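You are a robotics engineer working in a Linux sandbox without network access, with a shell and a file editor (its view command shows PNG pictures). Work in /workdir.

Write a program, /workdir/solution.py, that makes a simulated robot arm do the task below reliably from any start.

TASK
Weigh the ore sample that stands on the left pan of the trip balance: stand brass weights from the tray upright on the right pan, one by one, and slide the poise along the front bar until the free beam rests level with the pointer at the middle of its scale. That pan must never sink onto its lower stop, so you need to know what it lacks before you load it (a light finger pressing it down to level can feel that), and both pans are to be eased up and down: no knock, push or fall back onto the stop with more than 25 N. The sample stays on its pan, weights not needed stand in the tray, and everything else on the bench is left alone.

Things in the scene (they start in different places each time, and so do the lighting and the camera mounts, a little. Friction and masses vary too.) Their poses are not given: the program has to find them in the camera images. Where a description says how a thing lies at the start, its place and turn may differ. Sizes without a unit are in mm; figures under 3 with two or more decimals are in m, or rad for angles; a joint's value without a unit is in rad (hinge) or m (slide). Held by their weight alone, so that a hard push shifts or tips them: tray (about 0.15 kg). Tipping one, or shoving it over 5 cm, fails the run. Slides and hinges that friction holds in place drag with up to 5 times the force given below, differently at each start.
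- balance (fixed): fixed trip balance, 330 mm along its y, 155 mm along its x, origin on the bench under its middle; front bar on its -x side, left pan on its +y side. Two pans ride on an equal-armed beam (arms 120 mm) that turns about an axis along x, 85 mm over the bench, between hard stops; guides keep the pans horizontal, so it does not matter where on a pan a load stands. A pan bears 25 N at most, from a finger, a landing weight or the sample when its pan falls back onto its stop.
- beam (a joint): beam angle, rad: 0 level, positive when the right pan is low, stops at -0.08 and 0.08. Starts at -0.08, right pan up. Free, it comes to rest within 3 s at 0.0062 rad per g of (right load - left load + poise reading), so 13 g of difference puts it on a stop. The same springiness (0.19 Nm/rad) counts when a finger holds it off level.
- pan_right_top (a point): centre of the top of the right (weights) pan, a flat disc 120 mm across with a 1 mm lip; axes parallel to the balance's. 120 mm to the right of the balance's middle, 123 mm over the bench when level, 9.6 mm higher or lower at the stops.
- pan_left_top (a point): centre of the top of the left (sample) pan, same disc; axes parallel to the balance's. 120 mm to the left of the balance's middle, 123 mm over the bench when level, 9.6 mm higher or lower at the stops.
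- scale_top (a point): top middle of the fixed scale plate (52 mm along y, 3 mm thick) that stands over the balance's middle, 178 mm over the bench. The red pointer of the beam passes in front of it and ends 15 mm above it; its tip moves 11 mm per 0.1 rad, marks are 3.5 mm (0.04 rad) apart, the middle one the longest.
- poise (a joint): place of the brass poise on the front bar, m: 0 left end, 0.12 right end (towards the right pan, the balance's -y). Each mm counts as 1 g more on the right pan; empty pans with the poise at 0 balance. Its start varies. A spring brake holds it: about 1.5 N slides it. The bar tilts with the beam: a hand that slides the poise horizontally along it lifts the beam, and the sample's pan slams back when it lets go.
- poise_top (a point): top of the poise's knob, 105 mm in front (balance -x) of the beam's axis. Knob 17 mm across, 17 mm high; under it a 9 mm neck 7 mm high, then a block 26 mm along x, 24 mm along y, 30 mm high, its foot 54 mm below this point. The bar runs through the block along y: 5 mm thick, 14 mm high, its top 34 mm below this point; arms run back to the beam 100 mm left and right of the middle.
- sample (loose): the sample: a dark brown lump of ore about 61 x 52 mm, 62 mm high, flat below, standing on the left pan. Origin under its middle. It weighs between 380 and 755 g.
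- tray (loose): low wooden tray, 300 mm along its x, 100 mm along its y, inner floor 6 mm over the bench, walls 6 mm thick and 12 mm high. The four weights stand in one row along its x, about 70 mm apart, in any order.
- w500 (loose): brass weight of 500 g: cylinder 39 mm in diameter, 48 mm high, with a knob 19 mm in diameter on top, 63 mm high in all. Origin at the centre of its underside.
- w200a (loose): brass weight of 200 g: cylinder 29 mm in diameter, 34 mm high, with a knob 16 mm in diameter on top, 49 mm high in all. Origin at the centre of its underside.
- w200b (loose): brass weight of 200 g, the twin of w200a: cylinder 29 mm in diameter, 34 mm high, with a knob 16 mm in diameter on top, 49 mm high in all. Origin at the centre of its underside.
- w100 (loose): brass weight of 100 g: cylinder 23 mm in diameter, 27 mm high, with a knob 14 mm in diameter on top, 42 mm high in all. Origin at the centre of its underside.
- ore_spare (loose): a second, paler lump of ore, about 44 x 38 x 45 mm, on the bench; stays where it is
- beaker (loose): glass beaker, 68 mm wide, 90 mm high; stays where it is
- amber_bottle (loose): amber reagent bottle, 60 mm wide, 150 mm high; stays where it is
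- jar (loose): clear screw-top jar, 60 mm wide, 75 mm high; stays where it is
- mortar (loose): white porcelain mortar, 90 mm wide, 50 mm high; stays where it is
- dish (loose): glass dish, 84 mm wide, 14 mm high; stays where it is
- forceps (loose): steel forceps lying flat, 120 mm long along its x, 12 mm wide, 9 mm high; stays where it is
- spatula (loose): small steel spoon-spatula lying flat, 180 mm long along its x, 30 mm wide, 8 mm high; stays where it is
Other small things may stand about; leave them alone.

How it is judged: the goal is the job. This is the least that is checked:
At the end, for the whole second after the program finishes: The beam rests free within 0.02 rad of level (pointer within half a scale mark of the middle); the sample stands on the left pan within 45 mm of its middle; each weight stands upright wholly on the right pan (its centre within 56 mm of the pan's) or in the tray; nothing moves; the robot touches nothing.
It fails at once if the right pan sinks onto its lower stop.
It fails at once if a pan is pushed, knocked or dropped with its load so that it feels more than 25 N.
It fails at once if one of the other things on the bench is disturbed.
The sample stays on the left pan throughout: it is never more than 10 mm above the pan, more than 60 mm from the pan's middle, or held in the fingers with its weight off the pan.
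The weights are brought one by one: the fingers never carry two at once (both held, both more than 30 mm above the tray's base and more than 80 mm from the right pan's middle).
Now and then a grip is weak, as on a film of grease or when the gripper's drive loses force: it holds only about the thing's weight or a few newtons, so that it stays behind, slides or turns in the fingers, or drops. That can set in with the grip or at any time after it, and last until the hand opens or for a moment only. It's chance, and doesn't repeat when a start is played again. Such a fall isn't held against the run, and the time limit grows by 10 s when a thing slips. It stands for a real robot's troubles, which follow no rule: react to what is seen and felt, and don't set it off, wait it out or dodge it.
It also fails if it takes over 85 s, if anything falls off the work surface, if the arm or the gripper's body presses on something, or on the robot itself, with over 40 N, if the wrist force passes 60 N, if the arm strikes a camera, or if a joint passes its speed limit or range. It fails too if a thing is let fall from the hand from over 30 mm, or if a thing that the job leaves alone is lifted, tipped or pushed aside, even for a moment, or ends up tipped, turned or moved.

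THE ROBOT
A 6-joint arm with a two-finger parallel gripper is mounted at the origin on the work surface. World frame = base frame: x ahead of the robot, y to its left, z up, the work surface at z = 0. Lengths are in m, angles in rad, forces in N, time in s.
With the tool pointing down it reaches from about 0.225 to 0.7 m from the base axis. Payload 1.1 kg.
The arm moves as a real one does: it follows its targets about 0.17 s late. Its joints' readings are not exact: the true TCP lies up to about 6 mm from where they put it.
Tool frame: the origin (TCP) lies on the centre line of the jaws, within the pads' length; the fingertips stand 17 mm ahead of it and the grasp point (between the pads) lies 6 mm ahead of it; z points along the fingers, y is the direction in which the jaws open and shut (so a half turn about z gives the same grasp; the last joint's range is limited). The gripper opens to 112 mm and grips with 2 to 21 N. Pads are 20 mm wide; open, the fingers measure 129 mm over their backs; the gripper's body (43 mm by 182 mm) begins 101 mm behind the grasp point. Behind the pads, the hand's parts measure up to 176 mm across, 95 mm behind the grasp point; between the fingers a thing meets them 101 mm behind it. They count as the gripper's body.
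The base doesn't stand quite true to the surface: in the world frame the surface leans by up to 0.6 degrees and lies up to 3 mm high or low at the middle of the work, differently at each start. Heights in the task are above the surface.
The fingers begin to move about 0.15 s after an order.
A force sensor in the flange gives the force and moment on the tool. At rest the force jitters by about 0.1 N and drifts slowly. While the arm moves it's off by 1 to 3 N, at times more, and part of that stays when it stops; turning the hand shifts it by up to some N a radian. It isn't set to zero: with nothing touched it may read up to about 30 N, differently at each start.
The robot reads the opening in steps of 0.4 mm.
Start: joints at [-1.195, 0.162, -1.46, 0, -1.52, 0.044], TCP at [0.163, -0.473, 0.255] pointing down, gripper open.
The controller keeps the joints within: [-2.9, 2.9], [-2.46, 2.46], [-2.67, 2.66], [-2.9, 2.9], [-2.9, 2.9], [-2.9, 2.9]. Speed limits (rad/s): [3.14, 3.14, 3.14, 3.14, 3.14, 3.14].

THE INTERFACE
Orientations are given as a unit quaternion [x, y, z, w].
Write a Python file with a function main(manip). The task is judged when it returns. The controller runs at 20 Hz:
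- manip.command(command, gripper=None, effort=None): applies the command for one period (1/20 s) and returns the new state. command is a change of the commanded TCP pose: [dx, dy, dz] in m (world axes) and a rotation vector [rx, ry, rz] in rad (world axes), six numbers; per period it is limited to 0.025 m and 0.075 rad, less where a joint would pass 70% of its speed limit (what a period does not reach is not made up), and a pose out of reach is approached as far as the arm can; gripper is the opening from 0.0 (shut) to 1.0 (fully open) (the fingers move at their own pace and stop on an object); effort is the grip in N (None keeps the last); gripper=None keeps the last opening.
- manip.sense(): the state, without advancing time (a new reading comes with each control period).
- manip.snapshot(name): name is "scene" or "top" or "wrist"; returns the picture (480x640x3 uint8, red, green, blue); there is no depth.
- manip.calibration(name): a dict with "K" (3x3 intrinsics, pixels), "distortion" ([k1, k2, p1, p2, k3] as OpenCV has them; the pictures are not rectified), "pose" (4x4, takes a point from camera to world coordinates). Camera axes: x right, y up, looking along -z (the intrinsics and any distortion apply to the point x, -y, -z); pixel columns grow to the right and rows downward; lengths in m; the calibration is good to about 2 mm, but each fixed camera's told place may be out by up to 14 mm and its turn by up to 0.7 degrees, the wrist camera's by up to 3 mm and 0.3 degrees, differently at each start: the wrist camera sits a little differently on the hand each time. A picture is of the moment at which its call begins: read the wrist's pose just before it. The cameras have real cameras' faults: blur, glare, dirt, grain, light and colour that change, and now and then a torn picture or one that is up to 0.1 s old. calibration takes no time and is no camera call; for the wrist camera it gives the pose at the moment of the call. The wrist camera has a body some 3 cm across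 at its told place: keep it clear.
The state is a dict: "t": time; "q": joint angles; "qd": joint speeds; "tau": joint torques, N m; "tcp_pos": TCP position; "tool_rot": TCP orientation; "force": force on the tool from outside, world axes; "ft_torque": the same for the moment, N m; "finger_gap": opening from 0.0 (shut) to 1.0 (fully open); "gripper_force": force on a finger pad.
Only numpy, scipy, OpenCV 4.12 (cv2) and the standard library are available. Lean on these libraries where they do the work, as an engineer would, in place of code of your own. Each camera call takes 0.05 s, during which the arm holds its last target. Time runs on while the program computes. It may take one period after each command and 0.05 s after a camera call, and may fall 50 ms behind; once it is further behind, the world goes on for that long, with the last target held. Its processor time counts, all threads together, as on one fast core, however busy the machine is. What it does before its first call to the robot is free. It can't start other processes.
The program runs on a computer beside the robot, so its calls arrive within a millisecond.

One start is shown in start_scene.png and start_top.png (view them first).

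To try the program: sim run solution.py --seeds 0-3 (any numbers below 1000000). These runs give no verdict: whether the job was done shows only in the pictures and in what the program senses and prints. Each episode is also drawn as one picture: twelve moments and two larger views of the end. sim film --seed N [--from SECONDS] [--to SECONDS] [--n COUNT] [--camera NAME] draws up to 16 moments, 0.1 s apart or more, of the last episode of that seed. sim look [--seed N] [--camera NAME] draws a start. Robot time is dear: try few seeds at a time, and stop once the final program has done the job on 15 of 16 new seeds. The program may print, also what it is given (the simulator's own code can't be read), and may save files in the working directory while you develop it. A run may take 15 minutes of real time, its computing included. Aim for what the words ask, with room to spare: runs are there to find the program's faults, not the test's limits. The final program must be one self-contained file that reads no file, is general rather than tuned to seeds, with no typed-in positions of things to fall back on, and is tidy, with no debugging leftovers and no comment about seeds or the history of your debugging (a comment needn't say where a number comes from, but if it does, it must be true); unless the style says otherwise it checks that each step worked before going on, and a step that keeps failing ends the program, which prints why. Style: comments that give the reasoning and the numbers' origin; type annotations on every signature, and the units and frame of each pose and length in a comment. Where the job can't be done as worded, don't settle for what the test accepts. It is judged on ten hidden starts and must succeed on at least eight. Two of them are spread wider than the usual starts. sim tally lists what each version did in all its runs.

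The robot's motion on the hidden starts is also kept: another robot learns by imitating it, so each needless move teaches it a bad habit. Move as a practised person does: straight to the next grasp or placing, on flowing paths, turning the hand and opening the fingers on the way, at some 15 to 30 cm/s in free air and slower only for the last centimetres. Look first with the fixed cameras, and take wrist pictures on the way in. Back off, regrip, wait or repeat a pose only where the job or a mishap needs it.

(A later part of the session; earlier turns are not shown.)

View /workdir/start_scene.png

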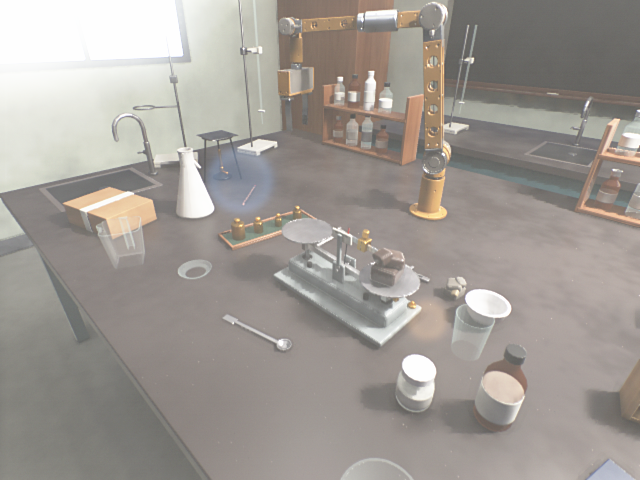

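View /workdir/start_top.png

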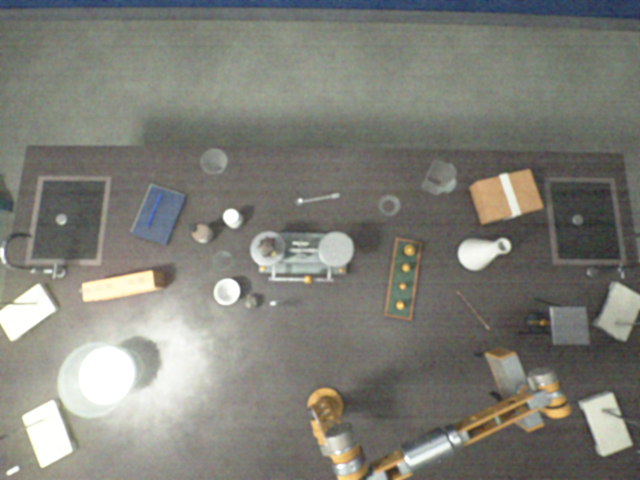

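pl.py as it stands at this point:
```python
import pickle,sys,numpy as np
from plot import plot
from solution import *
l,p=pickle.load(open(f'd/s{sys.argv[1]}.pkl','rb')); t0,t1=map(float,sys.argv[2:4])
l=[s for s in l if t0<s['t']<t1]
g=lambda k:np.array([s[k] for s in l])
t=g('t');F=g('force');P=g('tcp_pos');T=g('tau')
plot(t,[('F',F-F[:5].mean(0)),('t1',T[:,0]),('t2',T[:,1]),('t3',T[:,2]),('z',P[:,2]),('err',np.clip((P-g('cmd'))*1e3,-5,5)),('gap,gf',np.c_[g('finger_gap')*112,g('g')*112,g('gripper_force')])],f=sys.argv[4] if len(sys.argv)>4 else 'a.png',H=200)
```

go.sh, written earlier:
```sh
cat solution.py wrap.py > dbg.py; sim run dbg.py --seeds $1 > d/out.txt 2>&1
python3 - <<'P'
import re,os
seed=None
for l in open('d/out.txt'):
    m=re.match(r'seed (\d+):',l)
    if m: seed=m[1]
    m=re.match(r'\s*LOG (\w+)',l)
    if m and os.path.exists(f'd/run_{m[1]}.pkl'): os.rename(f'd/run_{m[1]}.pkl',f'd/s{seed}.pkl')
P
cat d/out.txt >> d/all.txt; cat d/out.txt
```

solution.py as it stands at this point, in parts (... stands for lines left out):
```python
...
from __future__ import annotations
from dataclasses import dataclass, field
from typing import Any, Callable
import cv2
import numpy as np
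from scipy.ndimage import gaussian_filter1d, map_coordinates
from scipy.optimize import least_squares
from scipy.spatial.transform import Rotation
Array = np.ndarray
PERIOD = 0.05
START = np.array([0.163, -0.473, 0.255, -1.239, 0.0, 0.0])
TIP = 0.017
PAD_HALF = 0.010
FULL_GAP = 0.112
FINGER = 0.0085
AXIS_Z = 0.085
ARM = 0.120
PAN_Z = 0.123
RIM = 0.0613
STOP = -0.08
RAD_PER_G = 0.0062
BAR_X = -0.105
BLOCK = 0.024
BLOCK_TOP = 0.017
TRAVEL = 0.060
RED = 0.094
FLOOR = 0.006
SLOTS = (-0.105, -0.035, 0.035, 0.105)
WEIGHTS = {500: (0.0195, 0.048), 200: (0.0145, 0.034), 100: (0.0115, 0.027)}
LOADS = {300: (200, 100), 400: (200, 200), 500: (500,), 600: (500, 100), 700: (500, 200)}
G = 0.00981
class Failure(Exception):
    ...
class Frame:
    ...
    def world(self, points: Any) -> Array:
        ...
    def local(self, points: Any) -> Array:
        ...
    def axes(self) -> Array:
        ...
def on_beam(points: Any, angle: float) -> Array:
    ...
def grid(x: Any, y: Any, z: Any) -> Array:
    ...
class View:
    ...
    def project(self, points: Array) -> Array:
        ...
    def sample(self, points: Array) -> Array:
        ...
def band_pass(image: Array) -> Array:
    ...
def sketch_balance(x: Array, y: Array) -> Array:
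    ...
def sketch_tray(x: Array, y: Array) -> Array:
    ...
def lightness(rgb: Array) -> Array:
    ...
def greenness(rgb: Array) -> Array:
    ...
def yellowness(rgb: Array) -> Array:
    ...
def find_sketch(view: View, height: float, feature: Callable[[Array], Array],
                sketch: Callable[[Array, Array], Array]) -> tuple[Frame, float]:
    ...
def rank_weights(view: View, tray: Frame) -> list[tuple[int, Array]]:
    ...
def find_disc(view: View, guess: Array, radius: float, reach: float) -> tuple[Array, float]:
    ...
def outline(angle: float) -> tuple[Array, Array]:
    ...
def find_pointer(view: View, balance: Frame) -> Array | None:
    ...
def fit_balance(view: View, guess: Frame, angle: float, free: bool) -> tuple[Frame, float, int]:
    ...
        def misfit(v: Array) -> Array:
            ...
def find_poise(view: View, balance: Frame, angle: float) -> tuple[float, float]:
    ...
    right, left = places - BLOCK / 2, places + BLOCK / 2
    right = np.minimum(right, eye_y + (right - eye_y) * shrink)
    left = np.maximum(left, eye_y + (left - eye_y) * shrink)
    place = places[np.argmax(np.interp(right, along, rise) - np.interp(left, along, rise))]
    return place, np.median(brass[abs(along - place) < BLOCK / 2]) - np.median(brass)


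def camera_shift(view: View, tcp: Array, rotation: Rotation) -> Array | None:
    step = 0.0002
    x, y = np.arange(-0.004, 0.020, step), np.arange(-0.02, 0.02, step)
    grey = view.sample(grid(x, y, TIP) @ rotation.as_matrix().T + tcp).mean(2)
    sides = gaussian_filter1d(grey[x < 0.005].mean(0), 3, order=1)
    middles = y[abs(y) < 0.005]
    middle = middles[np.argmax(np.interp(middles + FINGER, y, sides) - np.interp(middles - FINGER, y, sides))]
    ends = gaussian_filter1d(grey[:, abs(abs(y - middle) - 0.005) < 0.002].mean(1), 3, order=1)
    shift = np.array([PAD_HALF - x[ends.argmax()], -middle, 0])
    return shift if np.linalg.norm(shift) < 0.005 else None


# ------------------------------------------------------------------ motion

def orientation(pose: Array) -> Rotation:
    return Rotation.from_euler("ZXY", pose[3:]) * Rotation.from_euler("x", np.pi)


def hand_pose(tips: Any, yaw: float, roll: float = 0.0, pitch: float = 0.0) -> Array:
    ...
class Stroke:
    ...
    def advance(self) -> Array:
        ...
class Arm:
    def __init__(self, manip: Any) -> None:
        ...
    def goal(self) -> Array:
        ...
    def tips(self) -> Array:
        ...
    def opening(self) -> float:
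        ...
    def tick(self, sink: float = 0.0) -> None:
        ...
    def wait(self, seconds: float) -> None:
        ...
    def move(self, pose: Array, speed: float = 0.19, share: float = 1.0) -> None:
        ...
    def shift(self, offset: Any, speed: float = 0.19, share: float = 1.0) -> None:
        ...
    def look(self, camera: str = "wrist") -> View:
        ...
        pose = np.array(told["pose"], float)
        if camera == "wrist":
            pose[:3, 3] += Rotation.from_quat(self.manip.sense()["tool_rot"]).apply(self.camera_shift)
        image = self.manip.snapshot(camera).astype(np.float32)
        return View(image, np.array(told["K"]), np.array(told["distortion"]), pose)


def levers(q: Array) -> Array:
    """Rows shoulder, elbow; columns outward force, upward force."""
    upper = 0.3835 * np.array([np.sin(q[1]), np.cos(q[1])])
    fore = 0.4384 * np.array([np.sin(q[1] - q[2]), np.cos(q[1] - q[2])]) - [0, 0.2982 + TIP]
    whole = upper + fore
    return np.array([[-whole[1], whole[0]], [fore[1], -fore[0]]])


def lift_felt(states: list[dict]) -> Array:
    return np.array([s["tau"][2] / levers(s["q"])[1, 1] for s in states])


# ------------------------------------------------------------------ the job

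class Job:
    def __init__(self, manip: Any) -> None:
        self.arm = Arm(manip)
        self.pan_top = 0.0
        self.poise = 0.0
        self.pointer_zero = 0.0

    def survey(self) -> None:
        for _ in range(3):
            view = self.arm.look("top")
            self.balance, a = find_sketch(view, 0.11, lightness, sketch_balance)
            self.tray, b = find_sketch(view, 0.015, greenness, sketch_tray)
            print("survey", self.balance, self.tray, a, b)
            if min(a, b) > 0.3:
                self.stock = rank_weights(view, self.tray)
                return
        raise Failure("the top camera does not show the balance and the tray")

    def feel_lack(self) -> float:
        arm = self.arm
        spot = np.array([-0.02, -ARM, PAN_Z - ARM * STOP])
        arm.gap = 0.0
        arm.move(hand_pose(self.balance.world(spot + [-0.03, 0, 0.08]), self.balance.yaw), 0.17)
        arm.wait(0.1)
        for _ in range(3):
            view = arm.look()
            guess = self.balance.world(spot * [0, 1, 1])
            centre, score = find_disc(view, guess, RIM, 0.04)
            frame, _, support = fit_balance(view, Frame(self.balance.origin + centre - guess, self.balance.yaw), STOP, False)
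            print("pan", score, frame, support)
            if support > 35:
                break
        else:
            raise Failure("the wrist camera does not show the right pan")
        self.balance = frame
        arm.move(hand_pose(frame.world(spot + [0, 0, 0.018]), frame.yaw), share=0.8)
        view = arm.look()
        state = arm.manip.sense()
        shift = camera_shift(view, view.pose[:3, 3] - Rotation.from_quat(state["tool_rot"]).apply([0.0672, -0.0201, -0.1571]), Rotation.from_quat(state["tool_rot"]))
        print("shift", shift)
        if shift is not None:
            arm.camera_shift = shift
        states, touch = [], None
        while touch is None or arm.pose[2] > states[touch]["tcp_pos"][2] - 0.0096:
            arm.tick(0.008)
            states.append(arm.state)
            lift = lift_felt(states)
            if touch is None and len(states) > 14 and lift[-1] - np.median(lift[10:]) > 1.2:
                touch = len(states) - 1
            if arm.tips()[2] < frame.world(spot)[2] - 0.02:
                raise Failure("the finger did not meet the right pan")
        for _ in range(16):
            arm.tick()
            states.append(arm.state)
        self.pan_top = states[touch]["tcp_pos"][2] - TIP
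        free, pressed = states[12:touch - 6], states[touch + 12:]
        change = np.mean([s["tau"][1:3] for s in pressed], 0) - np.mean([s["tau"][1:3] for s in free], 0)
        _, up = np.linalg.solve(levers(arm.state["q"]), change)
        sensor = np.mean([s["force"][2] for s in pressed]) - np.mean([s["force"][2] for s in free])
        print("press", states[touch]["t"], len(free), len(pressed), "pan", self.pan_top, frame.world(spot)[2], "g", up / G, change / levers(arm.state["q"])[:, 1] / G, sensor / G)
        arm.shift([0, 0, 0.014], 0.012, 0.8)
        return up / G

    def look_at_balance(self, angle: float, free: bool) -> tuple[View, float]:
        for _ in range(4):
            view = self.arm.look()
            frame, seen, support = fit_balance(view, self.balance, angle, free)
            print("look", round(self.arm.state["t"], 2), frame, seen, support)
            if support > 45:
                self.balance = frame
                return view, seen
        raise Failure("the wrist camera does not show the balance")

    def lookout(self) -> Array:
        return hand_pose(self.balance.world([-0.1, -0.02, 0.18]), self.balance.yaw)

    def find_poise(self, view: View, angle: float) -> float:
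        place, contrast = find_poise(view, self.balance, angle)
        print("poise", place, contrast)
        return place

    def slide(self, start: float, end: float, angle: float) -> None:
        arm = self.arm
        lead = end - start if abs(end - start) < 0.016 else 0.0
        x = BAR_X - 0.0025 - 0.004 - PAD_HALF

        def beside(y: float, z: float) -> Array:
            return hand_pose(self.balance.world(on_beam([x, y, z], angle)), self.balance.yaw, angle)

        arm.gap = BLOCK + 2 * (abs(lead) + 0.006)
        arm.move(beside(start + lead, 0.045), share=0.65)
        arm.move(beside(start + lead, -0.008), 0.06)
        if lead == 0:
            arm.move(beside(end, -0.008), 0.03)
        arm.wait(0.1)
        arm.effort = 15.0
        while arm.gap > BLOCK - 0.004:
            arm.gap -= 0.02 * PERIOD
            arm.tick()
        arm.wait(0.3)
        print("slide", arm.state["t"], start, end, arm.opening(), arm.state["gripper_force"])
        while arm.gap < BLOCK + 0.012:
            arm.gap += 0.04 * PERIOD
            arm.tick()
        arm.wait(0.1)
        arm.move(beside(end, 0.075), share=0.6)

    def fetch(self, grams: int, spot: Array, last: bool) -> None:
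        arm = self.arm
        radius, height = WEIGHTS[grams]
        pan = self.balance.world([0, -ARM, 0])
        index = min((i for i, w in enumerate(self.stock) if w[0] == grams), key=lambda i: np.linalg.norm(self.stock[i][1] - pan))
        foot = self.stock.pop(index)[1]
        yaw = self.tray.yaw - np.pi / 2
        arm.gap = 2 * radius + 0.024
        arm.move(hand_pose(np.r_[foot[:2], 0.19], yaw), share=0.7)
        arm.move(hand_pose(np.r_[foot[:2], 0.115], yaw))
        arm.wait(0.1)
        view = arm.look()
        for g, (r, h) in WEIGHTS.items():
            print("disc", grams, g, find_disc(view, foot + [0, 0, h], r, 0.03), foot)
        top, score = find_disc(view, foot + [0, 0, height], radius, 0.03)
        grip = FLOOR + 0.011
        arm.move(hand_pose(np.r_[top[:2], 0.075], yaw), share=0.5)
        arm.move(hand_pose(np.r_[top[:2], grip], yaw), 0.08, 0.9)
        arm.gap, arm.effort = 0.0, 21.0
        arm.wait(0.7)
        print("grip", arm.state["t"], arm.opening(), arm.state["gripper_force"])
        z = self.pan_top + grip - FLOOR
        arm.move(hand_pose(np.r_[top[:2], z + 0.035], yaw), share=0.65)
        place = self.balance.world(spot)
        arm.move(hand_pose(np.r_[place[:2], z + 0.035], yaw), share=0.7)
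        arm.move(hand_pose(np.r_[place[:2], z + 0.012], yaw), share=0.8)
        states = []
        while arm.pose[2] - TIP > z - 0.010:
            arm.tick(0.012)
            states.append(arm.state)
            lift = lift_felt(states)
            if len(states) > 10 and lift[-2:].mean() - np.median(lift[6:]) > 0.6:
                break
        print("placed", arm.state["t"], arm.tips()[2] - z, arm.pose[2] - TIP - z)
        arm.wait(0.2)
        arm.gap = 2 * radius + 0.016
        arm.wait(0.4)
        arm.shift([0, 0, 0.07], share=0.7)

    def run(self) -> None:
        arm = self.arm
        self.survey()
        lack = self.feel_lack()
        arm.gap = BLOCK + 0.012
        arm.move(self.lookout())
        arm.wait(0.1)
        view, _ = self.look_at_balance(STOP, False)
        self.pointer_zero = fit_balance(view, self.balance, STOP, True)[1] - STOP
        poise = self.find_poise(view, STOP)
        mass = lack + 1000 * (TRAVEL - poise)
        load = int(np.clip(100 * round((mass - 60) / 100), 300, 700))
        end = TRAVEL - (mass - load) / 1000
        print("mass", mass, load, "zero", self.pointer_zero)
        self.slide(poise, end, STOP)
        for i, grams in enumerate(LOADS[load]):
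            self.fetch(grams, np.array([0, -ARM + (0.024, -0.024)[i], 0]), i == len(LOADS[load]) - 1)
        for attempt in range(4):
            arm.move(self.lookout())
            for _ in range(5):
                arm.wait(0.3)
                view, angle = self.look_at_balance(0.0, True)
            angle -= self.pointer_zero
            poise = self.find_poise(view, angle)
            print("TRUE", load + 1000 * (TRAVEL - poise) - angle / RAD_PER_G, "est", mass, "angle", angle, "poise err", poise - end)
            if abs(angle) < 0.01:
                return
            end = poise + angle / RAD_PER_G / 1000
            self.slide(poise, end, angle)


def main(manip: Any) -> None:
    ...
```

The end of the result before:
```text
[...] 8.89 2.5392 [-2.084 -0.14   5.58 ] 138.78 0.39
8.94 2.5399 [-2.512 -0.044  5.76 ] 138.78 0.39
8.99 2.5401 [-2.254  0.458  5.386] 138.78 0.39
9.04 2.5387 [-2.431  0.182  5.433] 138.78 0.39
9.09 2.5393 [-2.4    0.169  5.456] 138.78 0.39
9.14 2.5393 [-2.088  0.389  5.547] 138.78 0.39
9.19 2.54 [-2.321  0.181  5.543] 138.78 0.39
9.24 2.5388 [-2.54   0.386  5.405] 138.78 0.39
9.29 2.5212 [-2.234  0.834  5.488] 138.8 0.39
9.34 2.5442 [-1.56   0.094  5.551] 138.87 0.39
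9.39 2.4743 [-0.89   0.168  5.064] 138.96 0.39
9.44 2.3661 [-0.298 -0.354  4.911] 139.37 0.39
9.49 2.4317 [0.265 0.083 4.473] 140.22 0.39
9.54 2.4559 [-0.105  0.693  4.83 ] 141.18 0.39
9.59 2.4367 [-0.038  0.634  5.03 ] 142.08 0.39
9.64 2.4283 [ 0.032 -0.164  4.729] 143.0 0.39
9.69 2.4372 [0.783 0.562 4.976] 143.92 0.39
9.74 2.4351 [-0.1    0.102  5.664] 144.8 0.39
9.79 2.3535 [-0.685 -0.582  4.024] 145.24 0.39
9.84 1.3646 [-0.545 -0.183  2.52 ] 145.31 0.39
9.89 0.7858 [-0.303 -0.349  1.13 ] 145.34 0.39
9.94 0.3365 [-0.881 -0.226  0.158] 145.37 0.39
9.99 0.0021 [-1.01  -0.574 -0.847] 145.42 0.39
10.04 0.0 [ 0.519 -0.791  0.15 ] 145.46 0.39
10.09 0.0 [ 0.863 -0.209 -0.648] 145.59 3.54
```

```bash
cd /workdir; python3 -c "
import pickle,numpy as np,cv2
from solution import *
o=[]
for sd in (0,1):
  l,p=pickle.load(open(f'd/s{sd}.pkl','rb'))
  r=[]
  for k in (1,2):
    n,im,c,s=p[k]; v=View(im.astype(np.float32),c['K'],c['distortion'],c['pose'])
    R=Rotation.from_quat(s['tool_rot']).as_matrix()
    g=v.sample(grid(np.arange(.025,-.025,-.0001),np.arange(-.025,.025,.0001),TIP)@R.T+s['tcp_pos']).astype(np.uint8)[...,::-1].copy()
    cv2.line(g,(250,0),(250,500),(0,0,255));cv2.line(g,(0,150),(500,150),(0,0,255)); r.append(g)
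  r.append(cv2.resize(p[3][1][...,::-1],(667,500)))
  o.append(np.hstack(r))
cv2.imwrite('a.png',np.vstack(o))
"; python3 pl.py 1 11 25 b.png
```

View /workdir/a.png

View /workdir/b.png

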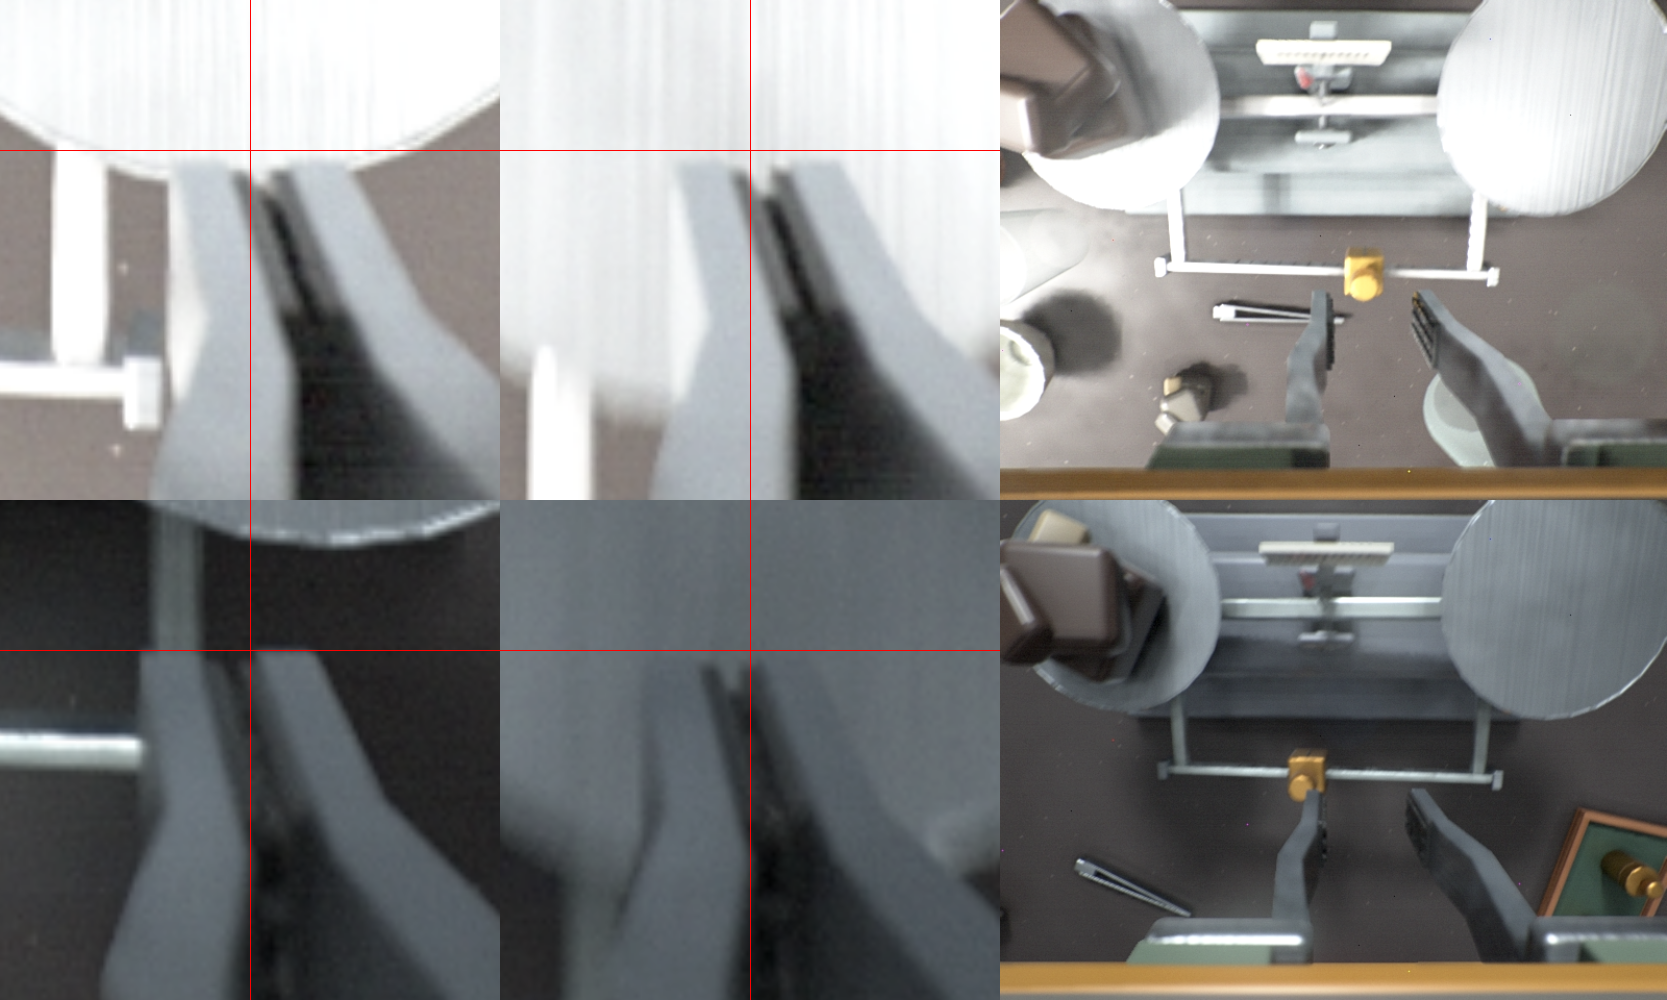

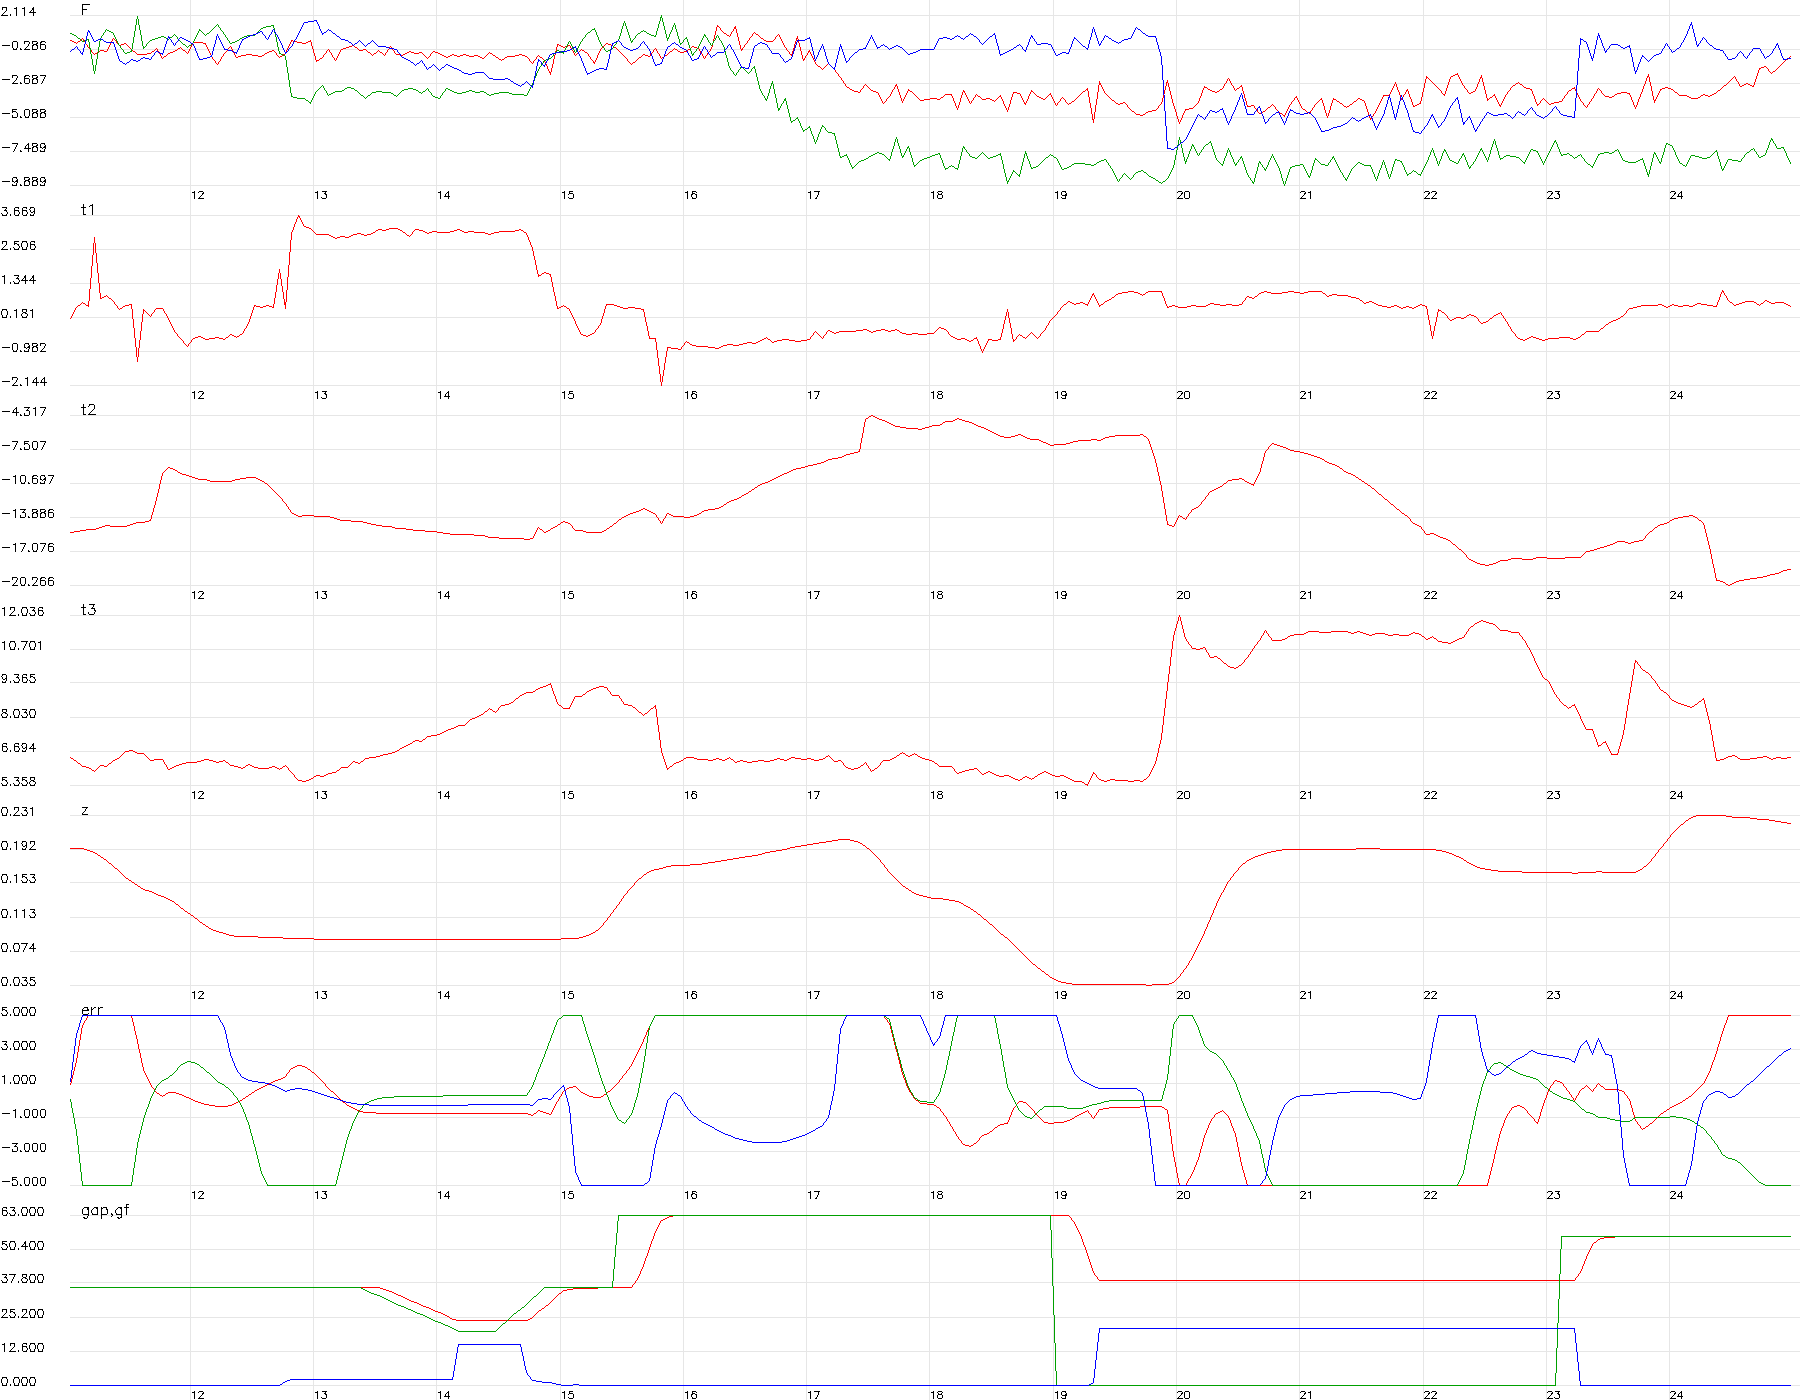

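```bash
cd /workdir; cat > t4.py <<'E'
import pickle,numpy as np,cv2
from solution import *
np.set_printoptions(precision=1,suppress=True)
def cs(view,tcp,R,sides=(1,-1)):
    step=.0002; x=np.arange(-.016,.02,step); y=np.arange(-.012,.018,step); score=0
    n=20
    for side in sides:
        g=lightness(view.sample(grid(x,side*(FULL_GAP/2+y),TIP)@R.T+tcp))
        sx=gaussian_filter1d(gaussian_filter1d(g,3,axis=0,order=1),2,axis=1); sy=-gaussian_filter1d(gaussian_filter1d(g,3,axis=1,order=1),2,axis=0)
        norm=np.hypot(sx,sy)+.01; sx/=norm; sy/=norm
        sh=np.arange(-n,n+1)
        i0=np.argmin(abs(x-PAD_HALF)); j0=np.argmin(abs(y))
        top=cv2.blur(sx,(25,1))[np.ix_(i0+sh,j0+27+side*sh)]
        inner=cv2.blur(sy,(1,70))[np.ix_(i0-50+sh,j0+3+side*sh)]
        score=score+top+inner
    i,j=np.unravel_index(score.argmax(),score.shape)
    return -step*np.array([sh[i],sh[j]]),score.max()
A=[]
for i,l in enumerate(open('d/tops.txt')):
    d=pickle.load(open(l.split()[0],'rb')); c,ims=d['wrist']; s=d['s']
    v=View(ims[0].astype(np.float32),c['K'],c['distortion'],c['pose']); R=Rotation.from_quat(s['tool_rot']).as_matrix()
    r=[cs(v,s['tcp_pos'],R,k) for k in ((1,-1),(1,),(-1,))]; print(i,[(1e3*a,round(float(b),2)) for a,b in r]); A.append(r[0][0]*1e3)
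print(np.mean(A,0),np.std(A,0))
E
python3 t4.py
```

```text
0 [(array([ 1. , -0.8]), 3.3), (array([ 0.8, -1.2]), 1.62), (array([ 1.2, -0.2]), 1.73)]
1 [(array([0.4, 1.8]), 3.38), (array([0.2, 1.6]), 1.71), (array([0.6, 2.4]), 1.72)]
2 [(array([ 1.2, -0.8]), 3.08), (array([ 1.2, -0.8]), 1.49), (array([ 1.2, -0.6]), 1.59)]
3 [(array([-0.4, -0.2]), 3.35), (array([-0.6, -0.6]), 1.67), (array([-0.6,  0.6]), 1.75)]
4 [(array([-2.4,  0.6]), 3.44), (array([-2.6,  1. ]), 1.76), (array([-2.2, -0.2]), 1.77)]
5 [(array([-3.6, -0.6]), 3.5), (array([-3.4, -0.4]), 1.75), (array([-3.6, -0.8]), 1.76)]
6 [(array([ 0.6, -1.2]), 3.19), (array([-0. , -2.2]), 1.74), (array([ 0.6, -0.2]), 1.7)]
7 [(array([-0.4,  0.6]), 3.27), (array([-0.6,  0.4]), 1.59), (array([-0.2,  1.2]), 1.75)]
8 [(array([-0. ,  0.6]), 3.16), (array([0.2, 0.4]), 1.56), (array([-0.2,  1.4]), 1.68)]
9 [(array([-0.8, -1.6]), 3.12), (array([-1., -2.]), 1.63), (array([-0.8, -0.8]), 1.59)]
10 [(array([-0. ,  2.4]), 3.5), (array([-0. ,  2.6]), 1.74), (array([0.4, 2.2]), 1.78)]
11 [(array([ 1.2, -0.8]), 3.48), (array([ 1.2, -0.8]), 1.73), (array([ 1. , -0.8]), 1.76)]
12 [(array([-1.2, -0.2]), 3.01), (array([-1.4, -0.8]), 1.6), (array([-1.2,  1. ]), 1.74)]
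13 [(array([ 0.2, -2. ]), 3.16), (array([-0.4, -2.6]), 1.73), (array([ 0.2, -1.2]), 1.64)]
14 [(array([ 0.6, -1. ]), 3.2), (array([ 0.4, -1.2]), 1.67), (array([ 0.8, -0.8]), 1.57)]
15 [(array([-0.4,  2.4]), 3.22), (array([-0.6,  1.8]), 1.71), (array([-0.6,  3.8]), 1.77)]
16 [(array([ 1.4, -0. ]), 3.22), (array([ 1.4, -0.6]), 1.69), (array([1.2, 1. ]), 1.68)]
17 [(array([-1.8, -0. ]), 3.3), (array([-1.8, -1. ]), 1.78), (array([-2.2,  1.2]), 1.76)]
18 [(array([ 1.6, -1.4]), 2.37), (array([ 1.6, -2. ]), 1.46), (array([1.2, 0.2]), 1.57)]
19 [(array([-0.2,  1.6]), 3.46), (array([-0.2,  1.4]), 1.72), (array([-0.4,  1.8]), 1.75)]
20 [(array([-0.2, -0.4]), 3.33), (array([-0.6, -0.8]), 1.67), (array([-0.2,  0.2]), 1.75)]
21 [(array([-1.4, -0.6]), 3.44), (array([-1.6, -1. ]), 1.73), (array([-1.6,  0.4]), 1.79)]
22 [(array([-0.4, -0.2]), 3.53), (array([-0.6, -0.2]), 1.81), (array([-0.2, -0.4]), 1.72)]
23 [(array([ 1. , -0.8]), 3.13), (array([ 0.8, -1.8]), 1.75), (array([0.6, 0.6]), 1.77)]
24 [(array([-3.8,  2.4]), 3.44), (array([-4. ,  2.4]), 1.68), (array([-3.6,  2.4]), 1.76)]
25 [(array([0.2, 1.8]), 3.41), (array([-0. ,  1.6]), 1.71), (array([0.4, 2.4]), 1.75)]
26 [(array([1.8, 0.6]), 3.11), (array([1.8, 0.2]), 1.65), (array([1.6, 1.2]), 1.52)]
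27 [(array([-1.6, -1.6]), 3.41), (array([-1.6, -1.6]), 1.71), (array([-1.6, -1.8]), 1.71)]
28 [(array([-3. ,  1.4]), 2.31), (array([-3. ,  1.6]), 1.37), (array([-3.,  1.]), 0.97)]
29 [(array([ 1. , -0.6]), 2.92), (array([ 0.2, -1.4]), 1.6), (array([1.2, 0.2]), 1.69)]
[-0.3  0. ] [1.5 1.3]
```

```bash
cd /workdir; cat > ed.py <<'E'
import re
def sub(a,b,new,f='solution.py'):
    s=open(f).read(); i=s.index(a); j=s.index(b,i+1) if b else i+len(a); open(f,'w').write(s[:i]+new+s[j:])
E
python3 - <<'E'
from ed import sub
sub('def camera_shift','# ------------------------------------------------------------------ motion','''def mount_error(view: View, tcp: Array, axes: Array) -> Array:
    step = 0.0002
    x, y = np.arange(-0.016, 0.02, step), np.arange(-0.012, 0.018, step)
    shifts = np.arange(-25, 26)
    score = np.zeros((len(shifts), len(shifts)))
    for side in (1, -1):
        shade = lightness(view.sample(grid(x, side * (FULL_GAP / 2 + y), TIP) @ axes.T + tcp))
        ahead, outward = np.gradient(cv2.GaussianBlur(shade, (0, 0), 2.5))
        strength = np.hypot(ahead, outward) + 0.01
        rows, columns = abs(x - PAD_HALF).argmin() + shifts, abs(y).argmin() + side * shifts
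        score += cv2.blur(ahead / strength, (25, 1))[np.ix_(rows, columns + 27)]
        score -= cv2.blur(outward / strength, (1, 70))[np.ix_(rows - 50, columns + 3)]
    i, j = np.unravel_index(score.argmax(), score.shape)
    return -step * np.array([shifts[i], shifts[j], 0])


''')
sub('def levers','# ------------------------------------------------------------------ the job','')
sub('''        for _ in range(3):
            view = self.arm.look("top")''',None,'''        state = self.arm.state
        axes = Rotation.from_quat(state["tool_rot"]).as_matrix()
        self.arm.camera_shift = np.median([mount_error(self.arm.look(), state["tcp_pos"], axes) for _ in range(3)], axis=0)
        print("shift", self.arm.camera_shift)
        for _ in range(3):
            view = self.arm.look("top")''')
sub('        self.balance = frame\n        arm.move(hand_pose(frame','    def look_at_balance','''        bias = (frame.origin - self.balance.origin)
        self.stock = [(grams, foot + bias) for grams, foot in self.stock]
        self.balance = frame
        arm.move(hand_pose(frame.world(spot + [0, 0, 0.014]), frame.yaw), share=0.75)
        free = []
        while arm.state["gripper_force"] < 0.1:
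            free.append(arm.state["force"][2])
            arm.tick(0.015)
            if arm.tips()[2] < frame.world(spot)[2] - 0.015:
                raise Failure("the finger did not meet the right pan")
        self.pan_top = arm.tips()[2]
        t0 = arm.state["t"]
        while self.pan_top - arm.tips()[2] < 0.0065:
            arm.tick(0.015)
        arm.wait(0.35)
        pad, wrist = [], []
        for _ in range(6):
            arm.tick()
            pad.append(2 * arm.state["gripper_force"])
            wrist.append(arm.state["force"][2])
        angle = STOP + (self.pan_top - arm.tips()[2]) / ARM
        lack = np.mean(pad) / G - angle / RAD_PER_G
        print("press", t0, len(free), "pan", self.pan_top, frame.world(spot)[2], "angle", angle, "g", lack, np.array(pad) / G, (np.mean(wrist) - np.mean(free[-8:])) / G)
        while arm.tips()[2] < self.pan_top + 0.001:
            arm.tick(-0.02)
        arm.shift([0, 0, 0.015], share=0.1)
        return lack

''')
sub('    def slide','    def fetch','''    def slide(self, start: float, end: float, angle: float) -> None:
        arm = self.arm
        way, distance = np.sign(end - start), abs(end - start)
        by_finger = distance if distance < 0.012 else 0.002
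        clear, reserve = 0.005, 0.008
        x = BAR_X - 0.0025 - 0.0045 - PAD_HALF
        along = way * self.balance.axes()[:, 1]

        def beside(y: float, z: float) -> Array:
            return hand_pose(self.balance.world(on_beam([x, y, z], angle)), self.balance.yaw, angle)

        def pad() -> float:
            return arm.tips() @ along - arm.opening() / 2

        middle = start + way * (by_finger + reserve)
        arm.gap = BLOCK + 2 * (clear + by_finger + reserve)
        arm.move(beside(middle, 0.05), share=0.65)
        arm.move(beside(middle, -0.008), 0.06, 0.9)
        while arm.state["gripper_force"] < 0.1:
            arm.gap -= 0.022 * PERIOD
            arm.tick()
            if arm.gap < BLOCK:
                raise Failure("the finger did not meet the poise")
        target = pad() + distance
        print("touch", arm.state["t"], "vs vision", way * (pad() + BLOCK / 2 - self.balance.world(on_beam([x, start, -0.008], angle)) @ along))
        arm.gap = max(arm.gap, arm.opening() - 2 * by_finger)
        if distance > by_finger:
            arm.move(beside(middle + way * (distance - by_finger), -0.008), 0.04)
            arm.wait(0.15)
        for _ in range(50):
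            left = target - pad()
            if left < 0.0003:
                break
            arm.gap += np.clip(arm.opening() - 2 * left - arm.gap, -0.022 * PERIOD, 0)
            arm.tick()
        print("slide", arm.state["t"], start, end, "left", left, _, arm.opening(), arm.state["gripper_force"])
        for _ in range(8):
            arm.gap += 0.05 * PERIOD
            arm.tick()
        arm.shift([0, 0, 0.08], share=0.5)

''')
sub('        grip = FLOOR + 0.011','    def run','''        grip = foot[2] + 0.011
        arm.move(hand_pose(np.r_[top[:2], 0.075], yaw), share=0.5)
        arm.move(hand_pose(np.r_[top[:2], grip], yaw), 0.08, 0.9)
        arm.gap, arm.effort = 0.0, 21.0
        arm.wait(0.5)
        print("grip", arm.state["t"], arm.opening(), arm.state["gripper_force"])
        arm.look()
        z = self.pan_top + 0.011 + self.drop
        arm.move(hand_pose(np.r_[top[:2], z + 0.035], yaw), share=0.65)
        place = self.balance.world(spot)
        arm.move(hand_pose(np.r_[place[:2], z + 0.035], yaw), share=0.7)
        arm.look()
        arm.move(hand_pose(np.r_[place[:2], z + 0.014], yaw), share=0.75)
        arm.look()
        lift = []
        while arm.goal()[2] - TIP > z - (0.006 if grams == 100 else 0.012):
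            arm.tick(0.015)
            lift.append(arm.state["force"][2])
            if len(lift) > 6 and np.mean(lift[-2:]) - np.median(lift[-14:-2]) > 1.4:
                break
        print("placed", arm.state["t"], len(lift), arm.tips()[2] - z, arm.pose[2] - TIP - z, arm.opening(), arm.state["gripper_force"])
        self.drop += arm.tips()[2] - z
        arm.wait(0.1)
        arm.gap = 2 * radius + 0.016
        arm.wait(0.3)
        arm.shift([0, 0, 0.07], share=0.7)

''')
sub('        self.poise = 0.0',None,'        self.drop = 0.0')
sub('''            for _ in range(5):
                arm.wait(0.3)''',None,'''            for _ in range(4):
                arm.wait(0.25)''')
E
time sh go.sh 0-3
```

```text
seed 0: ran (35.14 s, 0.09 s of it while the program computed)
  peaks (forces smoothed over 0.04 s; joint_speed as a share of its limit): {'wrist_N': 7.23, 'joint_speed': 0.34}
  printed:
    LOG x266767
    shift [ 0.001  -0.0008  0.    ]
    survey Frame(origin=array([0.544, 0.114, 0.   ]), yaw=-0.1999999999999995) Frame(origin=array([ 0.504, -0.326,  0.   ]), yaw=-0.11999999999999944) 0.61613846 0.7748967
    pan 0.6762233972549438 Frame(origin=array([0.5354, 0.1084, 0.0012]), yaw=-0.2157661150380286) 88
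    press 5.5917 25 pan 0.1323545176199075 0.13378526720315767 angle -0.004650024682753107 g 550.9247553068446 [550.2881 550.1359 549.9485 550.1715 550.2757 550.2289] 552.1222184414249
    look 8.74 Frame(origin=array([0.5356, 0.1087, 0.0017]), yaw=-0.21243044219984095) -0.0799999665459973 76
    poise -0.026499999999999968 0.4579925
    mass 637.4247553068446 600 zero 0.0020590550581909145
    touch 10.6417 vs vision -0.0008538331638712482
    slide 12.8917 -0.026499999999999968 0.022575244693155354 left 0.00010496892834574445 18 0.02675154121863799 3.0617154389619827
    disc 500 500 (array([ 0.5997, -0.3409,  0.0552]), 0.6389625072479248) [ 0.6017 -0.3459  0.0072]
    disc 500 200 (array([ 0.5937, -0.3309,  0.0412]), 0.24505387246608734) [ 0.6017 -0.3459  0.0072]
    disc 500 100 (array([ 0.6307, -0.3579,  0.0342]), 0.24527175724506378) [ 0.6017 -0.3459  0.0072]
    grip 18.0417 0.0385536917562724 21.004303693771362
    placed 21.5417 19 0.004682814759340764 -0.0002500000000000002 0.0385536917562724 21.002079248428345
    disc 100 500 (array([ 0.4354, -0.3592,  0.0552]), 0.3133302330970764) [ 0.4584 -0.3312  0.0072]
    disc 100 200 (array([ 0.4284, -0.3112,  0.0412]), 0.26660943031311035) [ 0.4584 -0.3312  0.0072]
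    disc 100 100 (array([ 0.4594, -0.3312,  0.0342]), 0.7461177706718445) [ 0.4584 -0.3312  0.0072]
    grip 26.0917 0.022424086021505373 21.00016862154007
    placed 29.7417 27 -0.0027444444382040134 -0.006249999999999978 0.022424086021505373 20.997835993766785
    look 32.89 Frame(origin=array([0.5358, 0.1084, 0.0012]), yaw=-0.2164655243557622) 0.002216153881233113 96
    look 33.19 Frame(origin=array([0.5358, 0.1084, 0.0012]), yaw=-0.21661706794202187) 0.002058410896676285 95
    look 33.49 Frame(origin=array([0.5358, 0.1084, 0.0012]), yaw=-0.2163194137606889) 0.0011870965924185282 97
    look 33.79 Frame(origin=array([0.5359, 0.1085, 0.0011]), yaw=-0.21643301255252348) 0.001182558346857745 97
    poise 0.022500000000000075 0.39810026
    TRUE 637.6413704373117 est 637.4247553068446 angle -0.0008764967113331695 poise err -7.524469315527832e-05
seed 1: ran (26.84 s, 0.09 s of it while the program computed)
  peaks (forces smoothed over 0.04 s; joint_speed as a share of its limit): {'wrist_N': 6.83, 'joint_speed': 0.42}
  printed:
    LOG x41948
    shift [0.0004 0.0018 0.    ]
    survey Frame(origin=array([0.668, 0.03 , 0.   ]), yaw=0.20000000000000084) Frame(origin=array([ 0.408, -0.27 ,  0.   ]), yaw=6.661338147750939e-16) 0.5443409 0.799887
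    pan 0.6371034383773804 Frame(origin=array([ 0.682 ,  0.0083, -0.0038]), yaw=0.19350202705104805) 110
    press 5.7917 24 pan 0.12834825102417174 0.12878976633490558 angle -0.0022243322497145362 g 523.4559942855229 [523.0214 523.0295 523.1282 522.9474 523.223  523.2338] 533.5504100757474
    look 9.09 Frame(origin=array([ 0.6817,  0.0086, -0.0038]), yaw=0.19392677884717757) -0.08000004144966219 91
    poise 0.011000000000000065 0.46943673
    mass 572.4559942855228 500 zero -0.00017783705642795966
    touch 11.2417 vs vision -0.0003631628962610378
    slide 11.9917 0.011000000000000065 -0.012455994285522826 left 0.00012023848712217067 1 0.037373476702508956 2.0607811957597733
    disc 500 500 (array([ 0.3082, -0.2923,  0.0502]), 0.8172253370285034) [ 0.3162 -0.2953  0.0022]
    disc 500 200 (array([ 0.3142, -0.2853,  0.0362]), 0.40871351957321167) [ 0.3162 -0.2953  0.0022]
    disc 500 100 (array([ 0.3072, -0.2753,  0.0292]), 0.44016093015670776) [ 0.3162 -0.2953  0.0022]
    grip 16.8417 0.03894709677419354 20.95695085823536
    placed 21.0417 28 -0.0031036631798505576 -0.007000000000000006 0.03894709677419354 20.94292312860489
    look 24.59 Frame(origin=array([ 0.6819,  0.0084, -0.004 ]), yaw=0.19144984259229303) 0.0010957306376504867 96
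    look 24.89 Frame(origin=array([ 0.6819,  0.0084, -0.004 ]), yaw=0.1911193270152108) 0.0011419427339048932 99
    look 25.19 Frame(origin=array([ 0.6819,  0.0084, -0.004 ]), yaw=0.19098342330725396) 0.0008816598898586807 99
    look 25.49 Frame(origin=array([ 0.6819,  0.0084, -0.004 ]), yaw=0.19097374843004175) 0.0009217836922166493 99
    poise -0.013749999999999957 0.45989168
    TRUE 573.5726418147348 est 572.4559942855228 angle 0.001099620748644609 poise err -0.001294005714477131
seed 2: ran (33.3 s, 0.1 s of it while the program computed)
  peaks (forces smoothed over 0.04 s; joint_speed as a share of its limit): {'wrist_N': 5.15, 'joint_speed': 0.36}
  printed:
    LOG x20668
    shift [ 0.0012 -0.0008  0.    ]
    survey Frame(origin=array([ 0.644, -0.05 ,  0.   ]), yaw=-0.1999999999999995) Frame(origin=array([ 0.408, -0.318,  0.   ]), yaw=0.0400000000000007) 0.32891226 0.73543394
    pan 0.6366178393363953 Frame(origin=array([ 0.6344, -0.0572, -0.0051]), yaw=-0.18844108591752298) 114
    press 5.2 23 pan 0.12759676491077848 0.12745813651453639 angle 0.006810316723788762 g 447.64635829624643 [448.5401 448.7736 448.8316 448.8481 448.8388 448.6364] 505.79087260499364
    look 8.25 Frame(origin=array([ 0.634 , -0.0572, -0.0044]), yaw=-0.18701176607894973) -0.08000002948142032 91
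    poise 0.054000000000000103 0.42601624
    mass 453.6463582962463 400 zero -0.00206877950726031
    touch 10.45 vs vision -0.0005766709571085049
    slide 11.75 0.054000000000000103 0.0063536417037536805 left -0.000254844181464875 0 0.037373476702508956 1.7559412121772766
    disc 200 500 (array([ 0.3502, -0.3244,  0.0489]), 0.2620941400527954) [ 0.3602 -0.3274  0.0009]
    disc 200 200 (array([ 0.3552, -0.3244,  0.0349]), 0.7601684927940369) [ 0.3602 -0.3274  0.0009]
    disc 200 100 (array([ 0.3592, -0.3204,  0.0279]), 0.38505205512046814) [ 0.3602 -0.3274  0.0009]
    grip 16.2 0.028718566308243727 20.998388528823853
    placed 19.65 22 0.0016664621282125591 -0.0025000000000000022 0.028718566308243727 20.998203456401825
    disc 200 500 (array([ 0.2859, -0.3261,  0.0489]), 0.24722164869308472) [ 0.2969 -0.3271  0.0009]
    disc 200 200 (array([ 0.2919, -0.3241,  0.0349]), 0.6521413922309875) [ 0.2969 -0.3271  0.0009]
    disc 200 100 (array([ 0.2949, -0.3201,  0.0279]), 0.346241295337677) [ 0.2969 -0.3271  0.0009]
    grip 24.35 0.028718566308243727 20.999255776405334
    placed 28.1 26 -0.0011856517583592185 -0.005500000000000033 0.028718566308243727 20.99830985069275
    look 31.05 Frame(origin=array([ 0.634 , -0.0569, -0.0046]), yaw=-0.18848949232277937) -0.002336464981720832 99
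    look 31.35 Frame(origin=array([ 0.634 , -0.057 , -0.0046]), yaw=-0.18851589867914628) -0.0020190068773107733 99
    look 31.65 Frame(origin=array([ 0.634 , -0.057 , -0.0046]), yaw=-0.18848286653342183) -0.0019562079617798933 99
    look 31.95 Frame(origin=array([ 0.634 , -0.057 , -0.0046]), yaw=-0.18871804313951956) -0.001786834548404122 100
    poise 0.00525000000000006 0.4256062
    TRUE 454.70452500663606 est 453.6463582962463 angle 0.0002819449588561879 poise err -0.0011036417037536203
seed 3: ran (23.7 s, 0.1 s of it while the program computed)
  peaks (forces smoothed over 0.04 s; joint_speed as a share of its limit): {'wrist_N': 7.01, 'joint_speed': 0.4}
  printed:
    LOG x221356
    shift [-0.0006 -0.0002  0.    ]
    survey Frame(origin=array([ 0.624, -0.05 ,  0.   ]), yaw=6.661338147750939e-16) Frame(origin=array([ 0.476, -0.386,  0.   ]), yaw=0.1600000000000008) 0.4157377 0.78420836
    pan 0.705216646194458 Frame(origin=array([ 0.6274, -0.0443, -0.0046]), yaw=0.02971484103989413) 111
    press 5.25 24 pan 0.12692398183080686 0.12803500867344642 angle 0.0012020865598857816 g 500.0745374199864 [500.1851 500.1702 500.4164 500.2203 500.235  500.3835] 594.5919070884815
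    look 8.65 Frame(origin=array([ 0.6273, -0.0444, -0.0042]), yaw=0.028841812504459052) -0.0800000170346119 95
    poise 0.04050000000000009 0.47020608
    mass 519.5745374199863 500 zero 0.0004563929938285749
    touch 10.8 vs vision -2.9395781002066607e-05
    slide 10.8 0.04050000000000009 0.040425462580013685 left 7.453741998640628e-05 0 0.0385536917562724 0.9714587777853012
    disc 500 500 (array([ 0.576 , -0.3591,  0.0494]), 0.8330758810043335) [ 0.586  -0.3641  0.0014]
    disc 500 200 (array([ 0.578 , -0.3501,  0.0354]), 0.4953984022140503) [ 0.586  -0.3641  0.0014]
    disc 500 100 (array([ 0.57  , -0.3431,  0.0284]), 0.4291754961013794) [ 0.586  -0.3641  0.0014]
    grip 15.35 0.0385536917562724 20.99871039390564
    placed 18.35 20 0.0032201415085537366 -0.0010000000000000286 0.0385536917562724 20.99497228860855
    look 21.45 Frame(origin=array([ 0.6273, -0.0442, -0.0043]), yaw=0.029607443718787672) -0.005864832226791555 97
    look 21.75 Frame(origin=array([ 0.6273, -0.0442, -0.0043]), yaw=0.029738766221325257) -0.005849448268417919 93
    look 22.05 Frame(origin=array([ 0.6273, -0.0442, -0.0043]), yaw=0.02976884319899169) -0.005196745451301197 86
    look 22.35 Frame(origin=array([ 0.6273, -0.0442, -0.0043]), yaw=0.029781643447022593) -0.005492883074428455 85
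    poise 0.04125000000000009 0.46779305
    TRUE 519.7095606561704 est 519.5745374199863 angle -0.00594927606825703 poise err 0.000824537419986407
seed 0 drawn, picture: /workdir/pics/film_38_0.png
seed 1 drawn, picture: /workdir/pics/film_38_1.png
seed 2 drawn, picture: /workdir/pics/film_38_2.png
seed 3 drawn, picture: /workdir/pics/film_38_3.png
4 run

real	1m6.757s
user	0m0.048s
sys	0m0.031s
```

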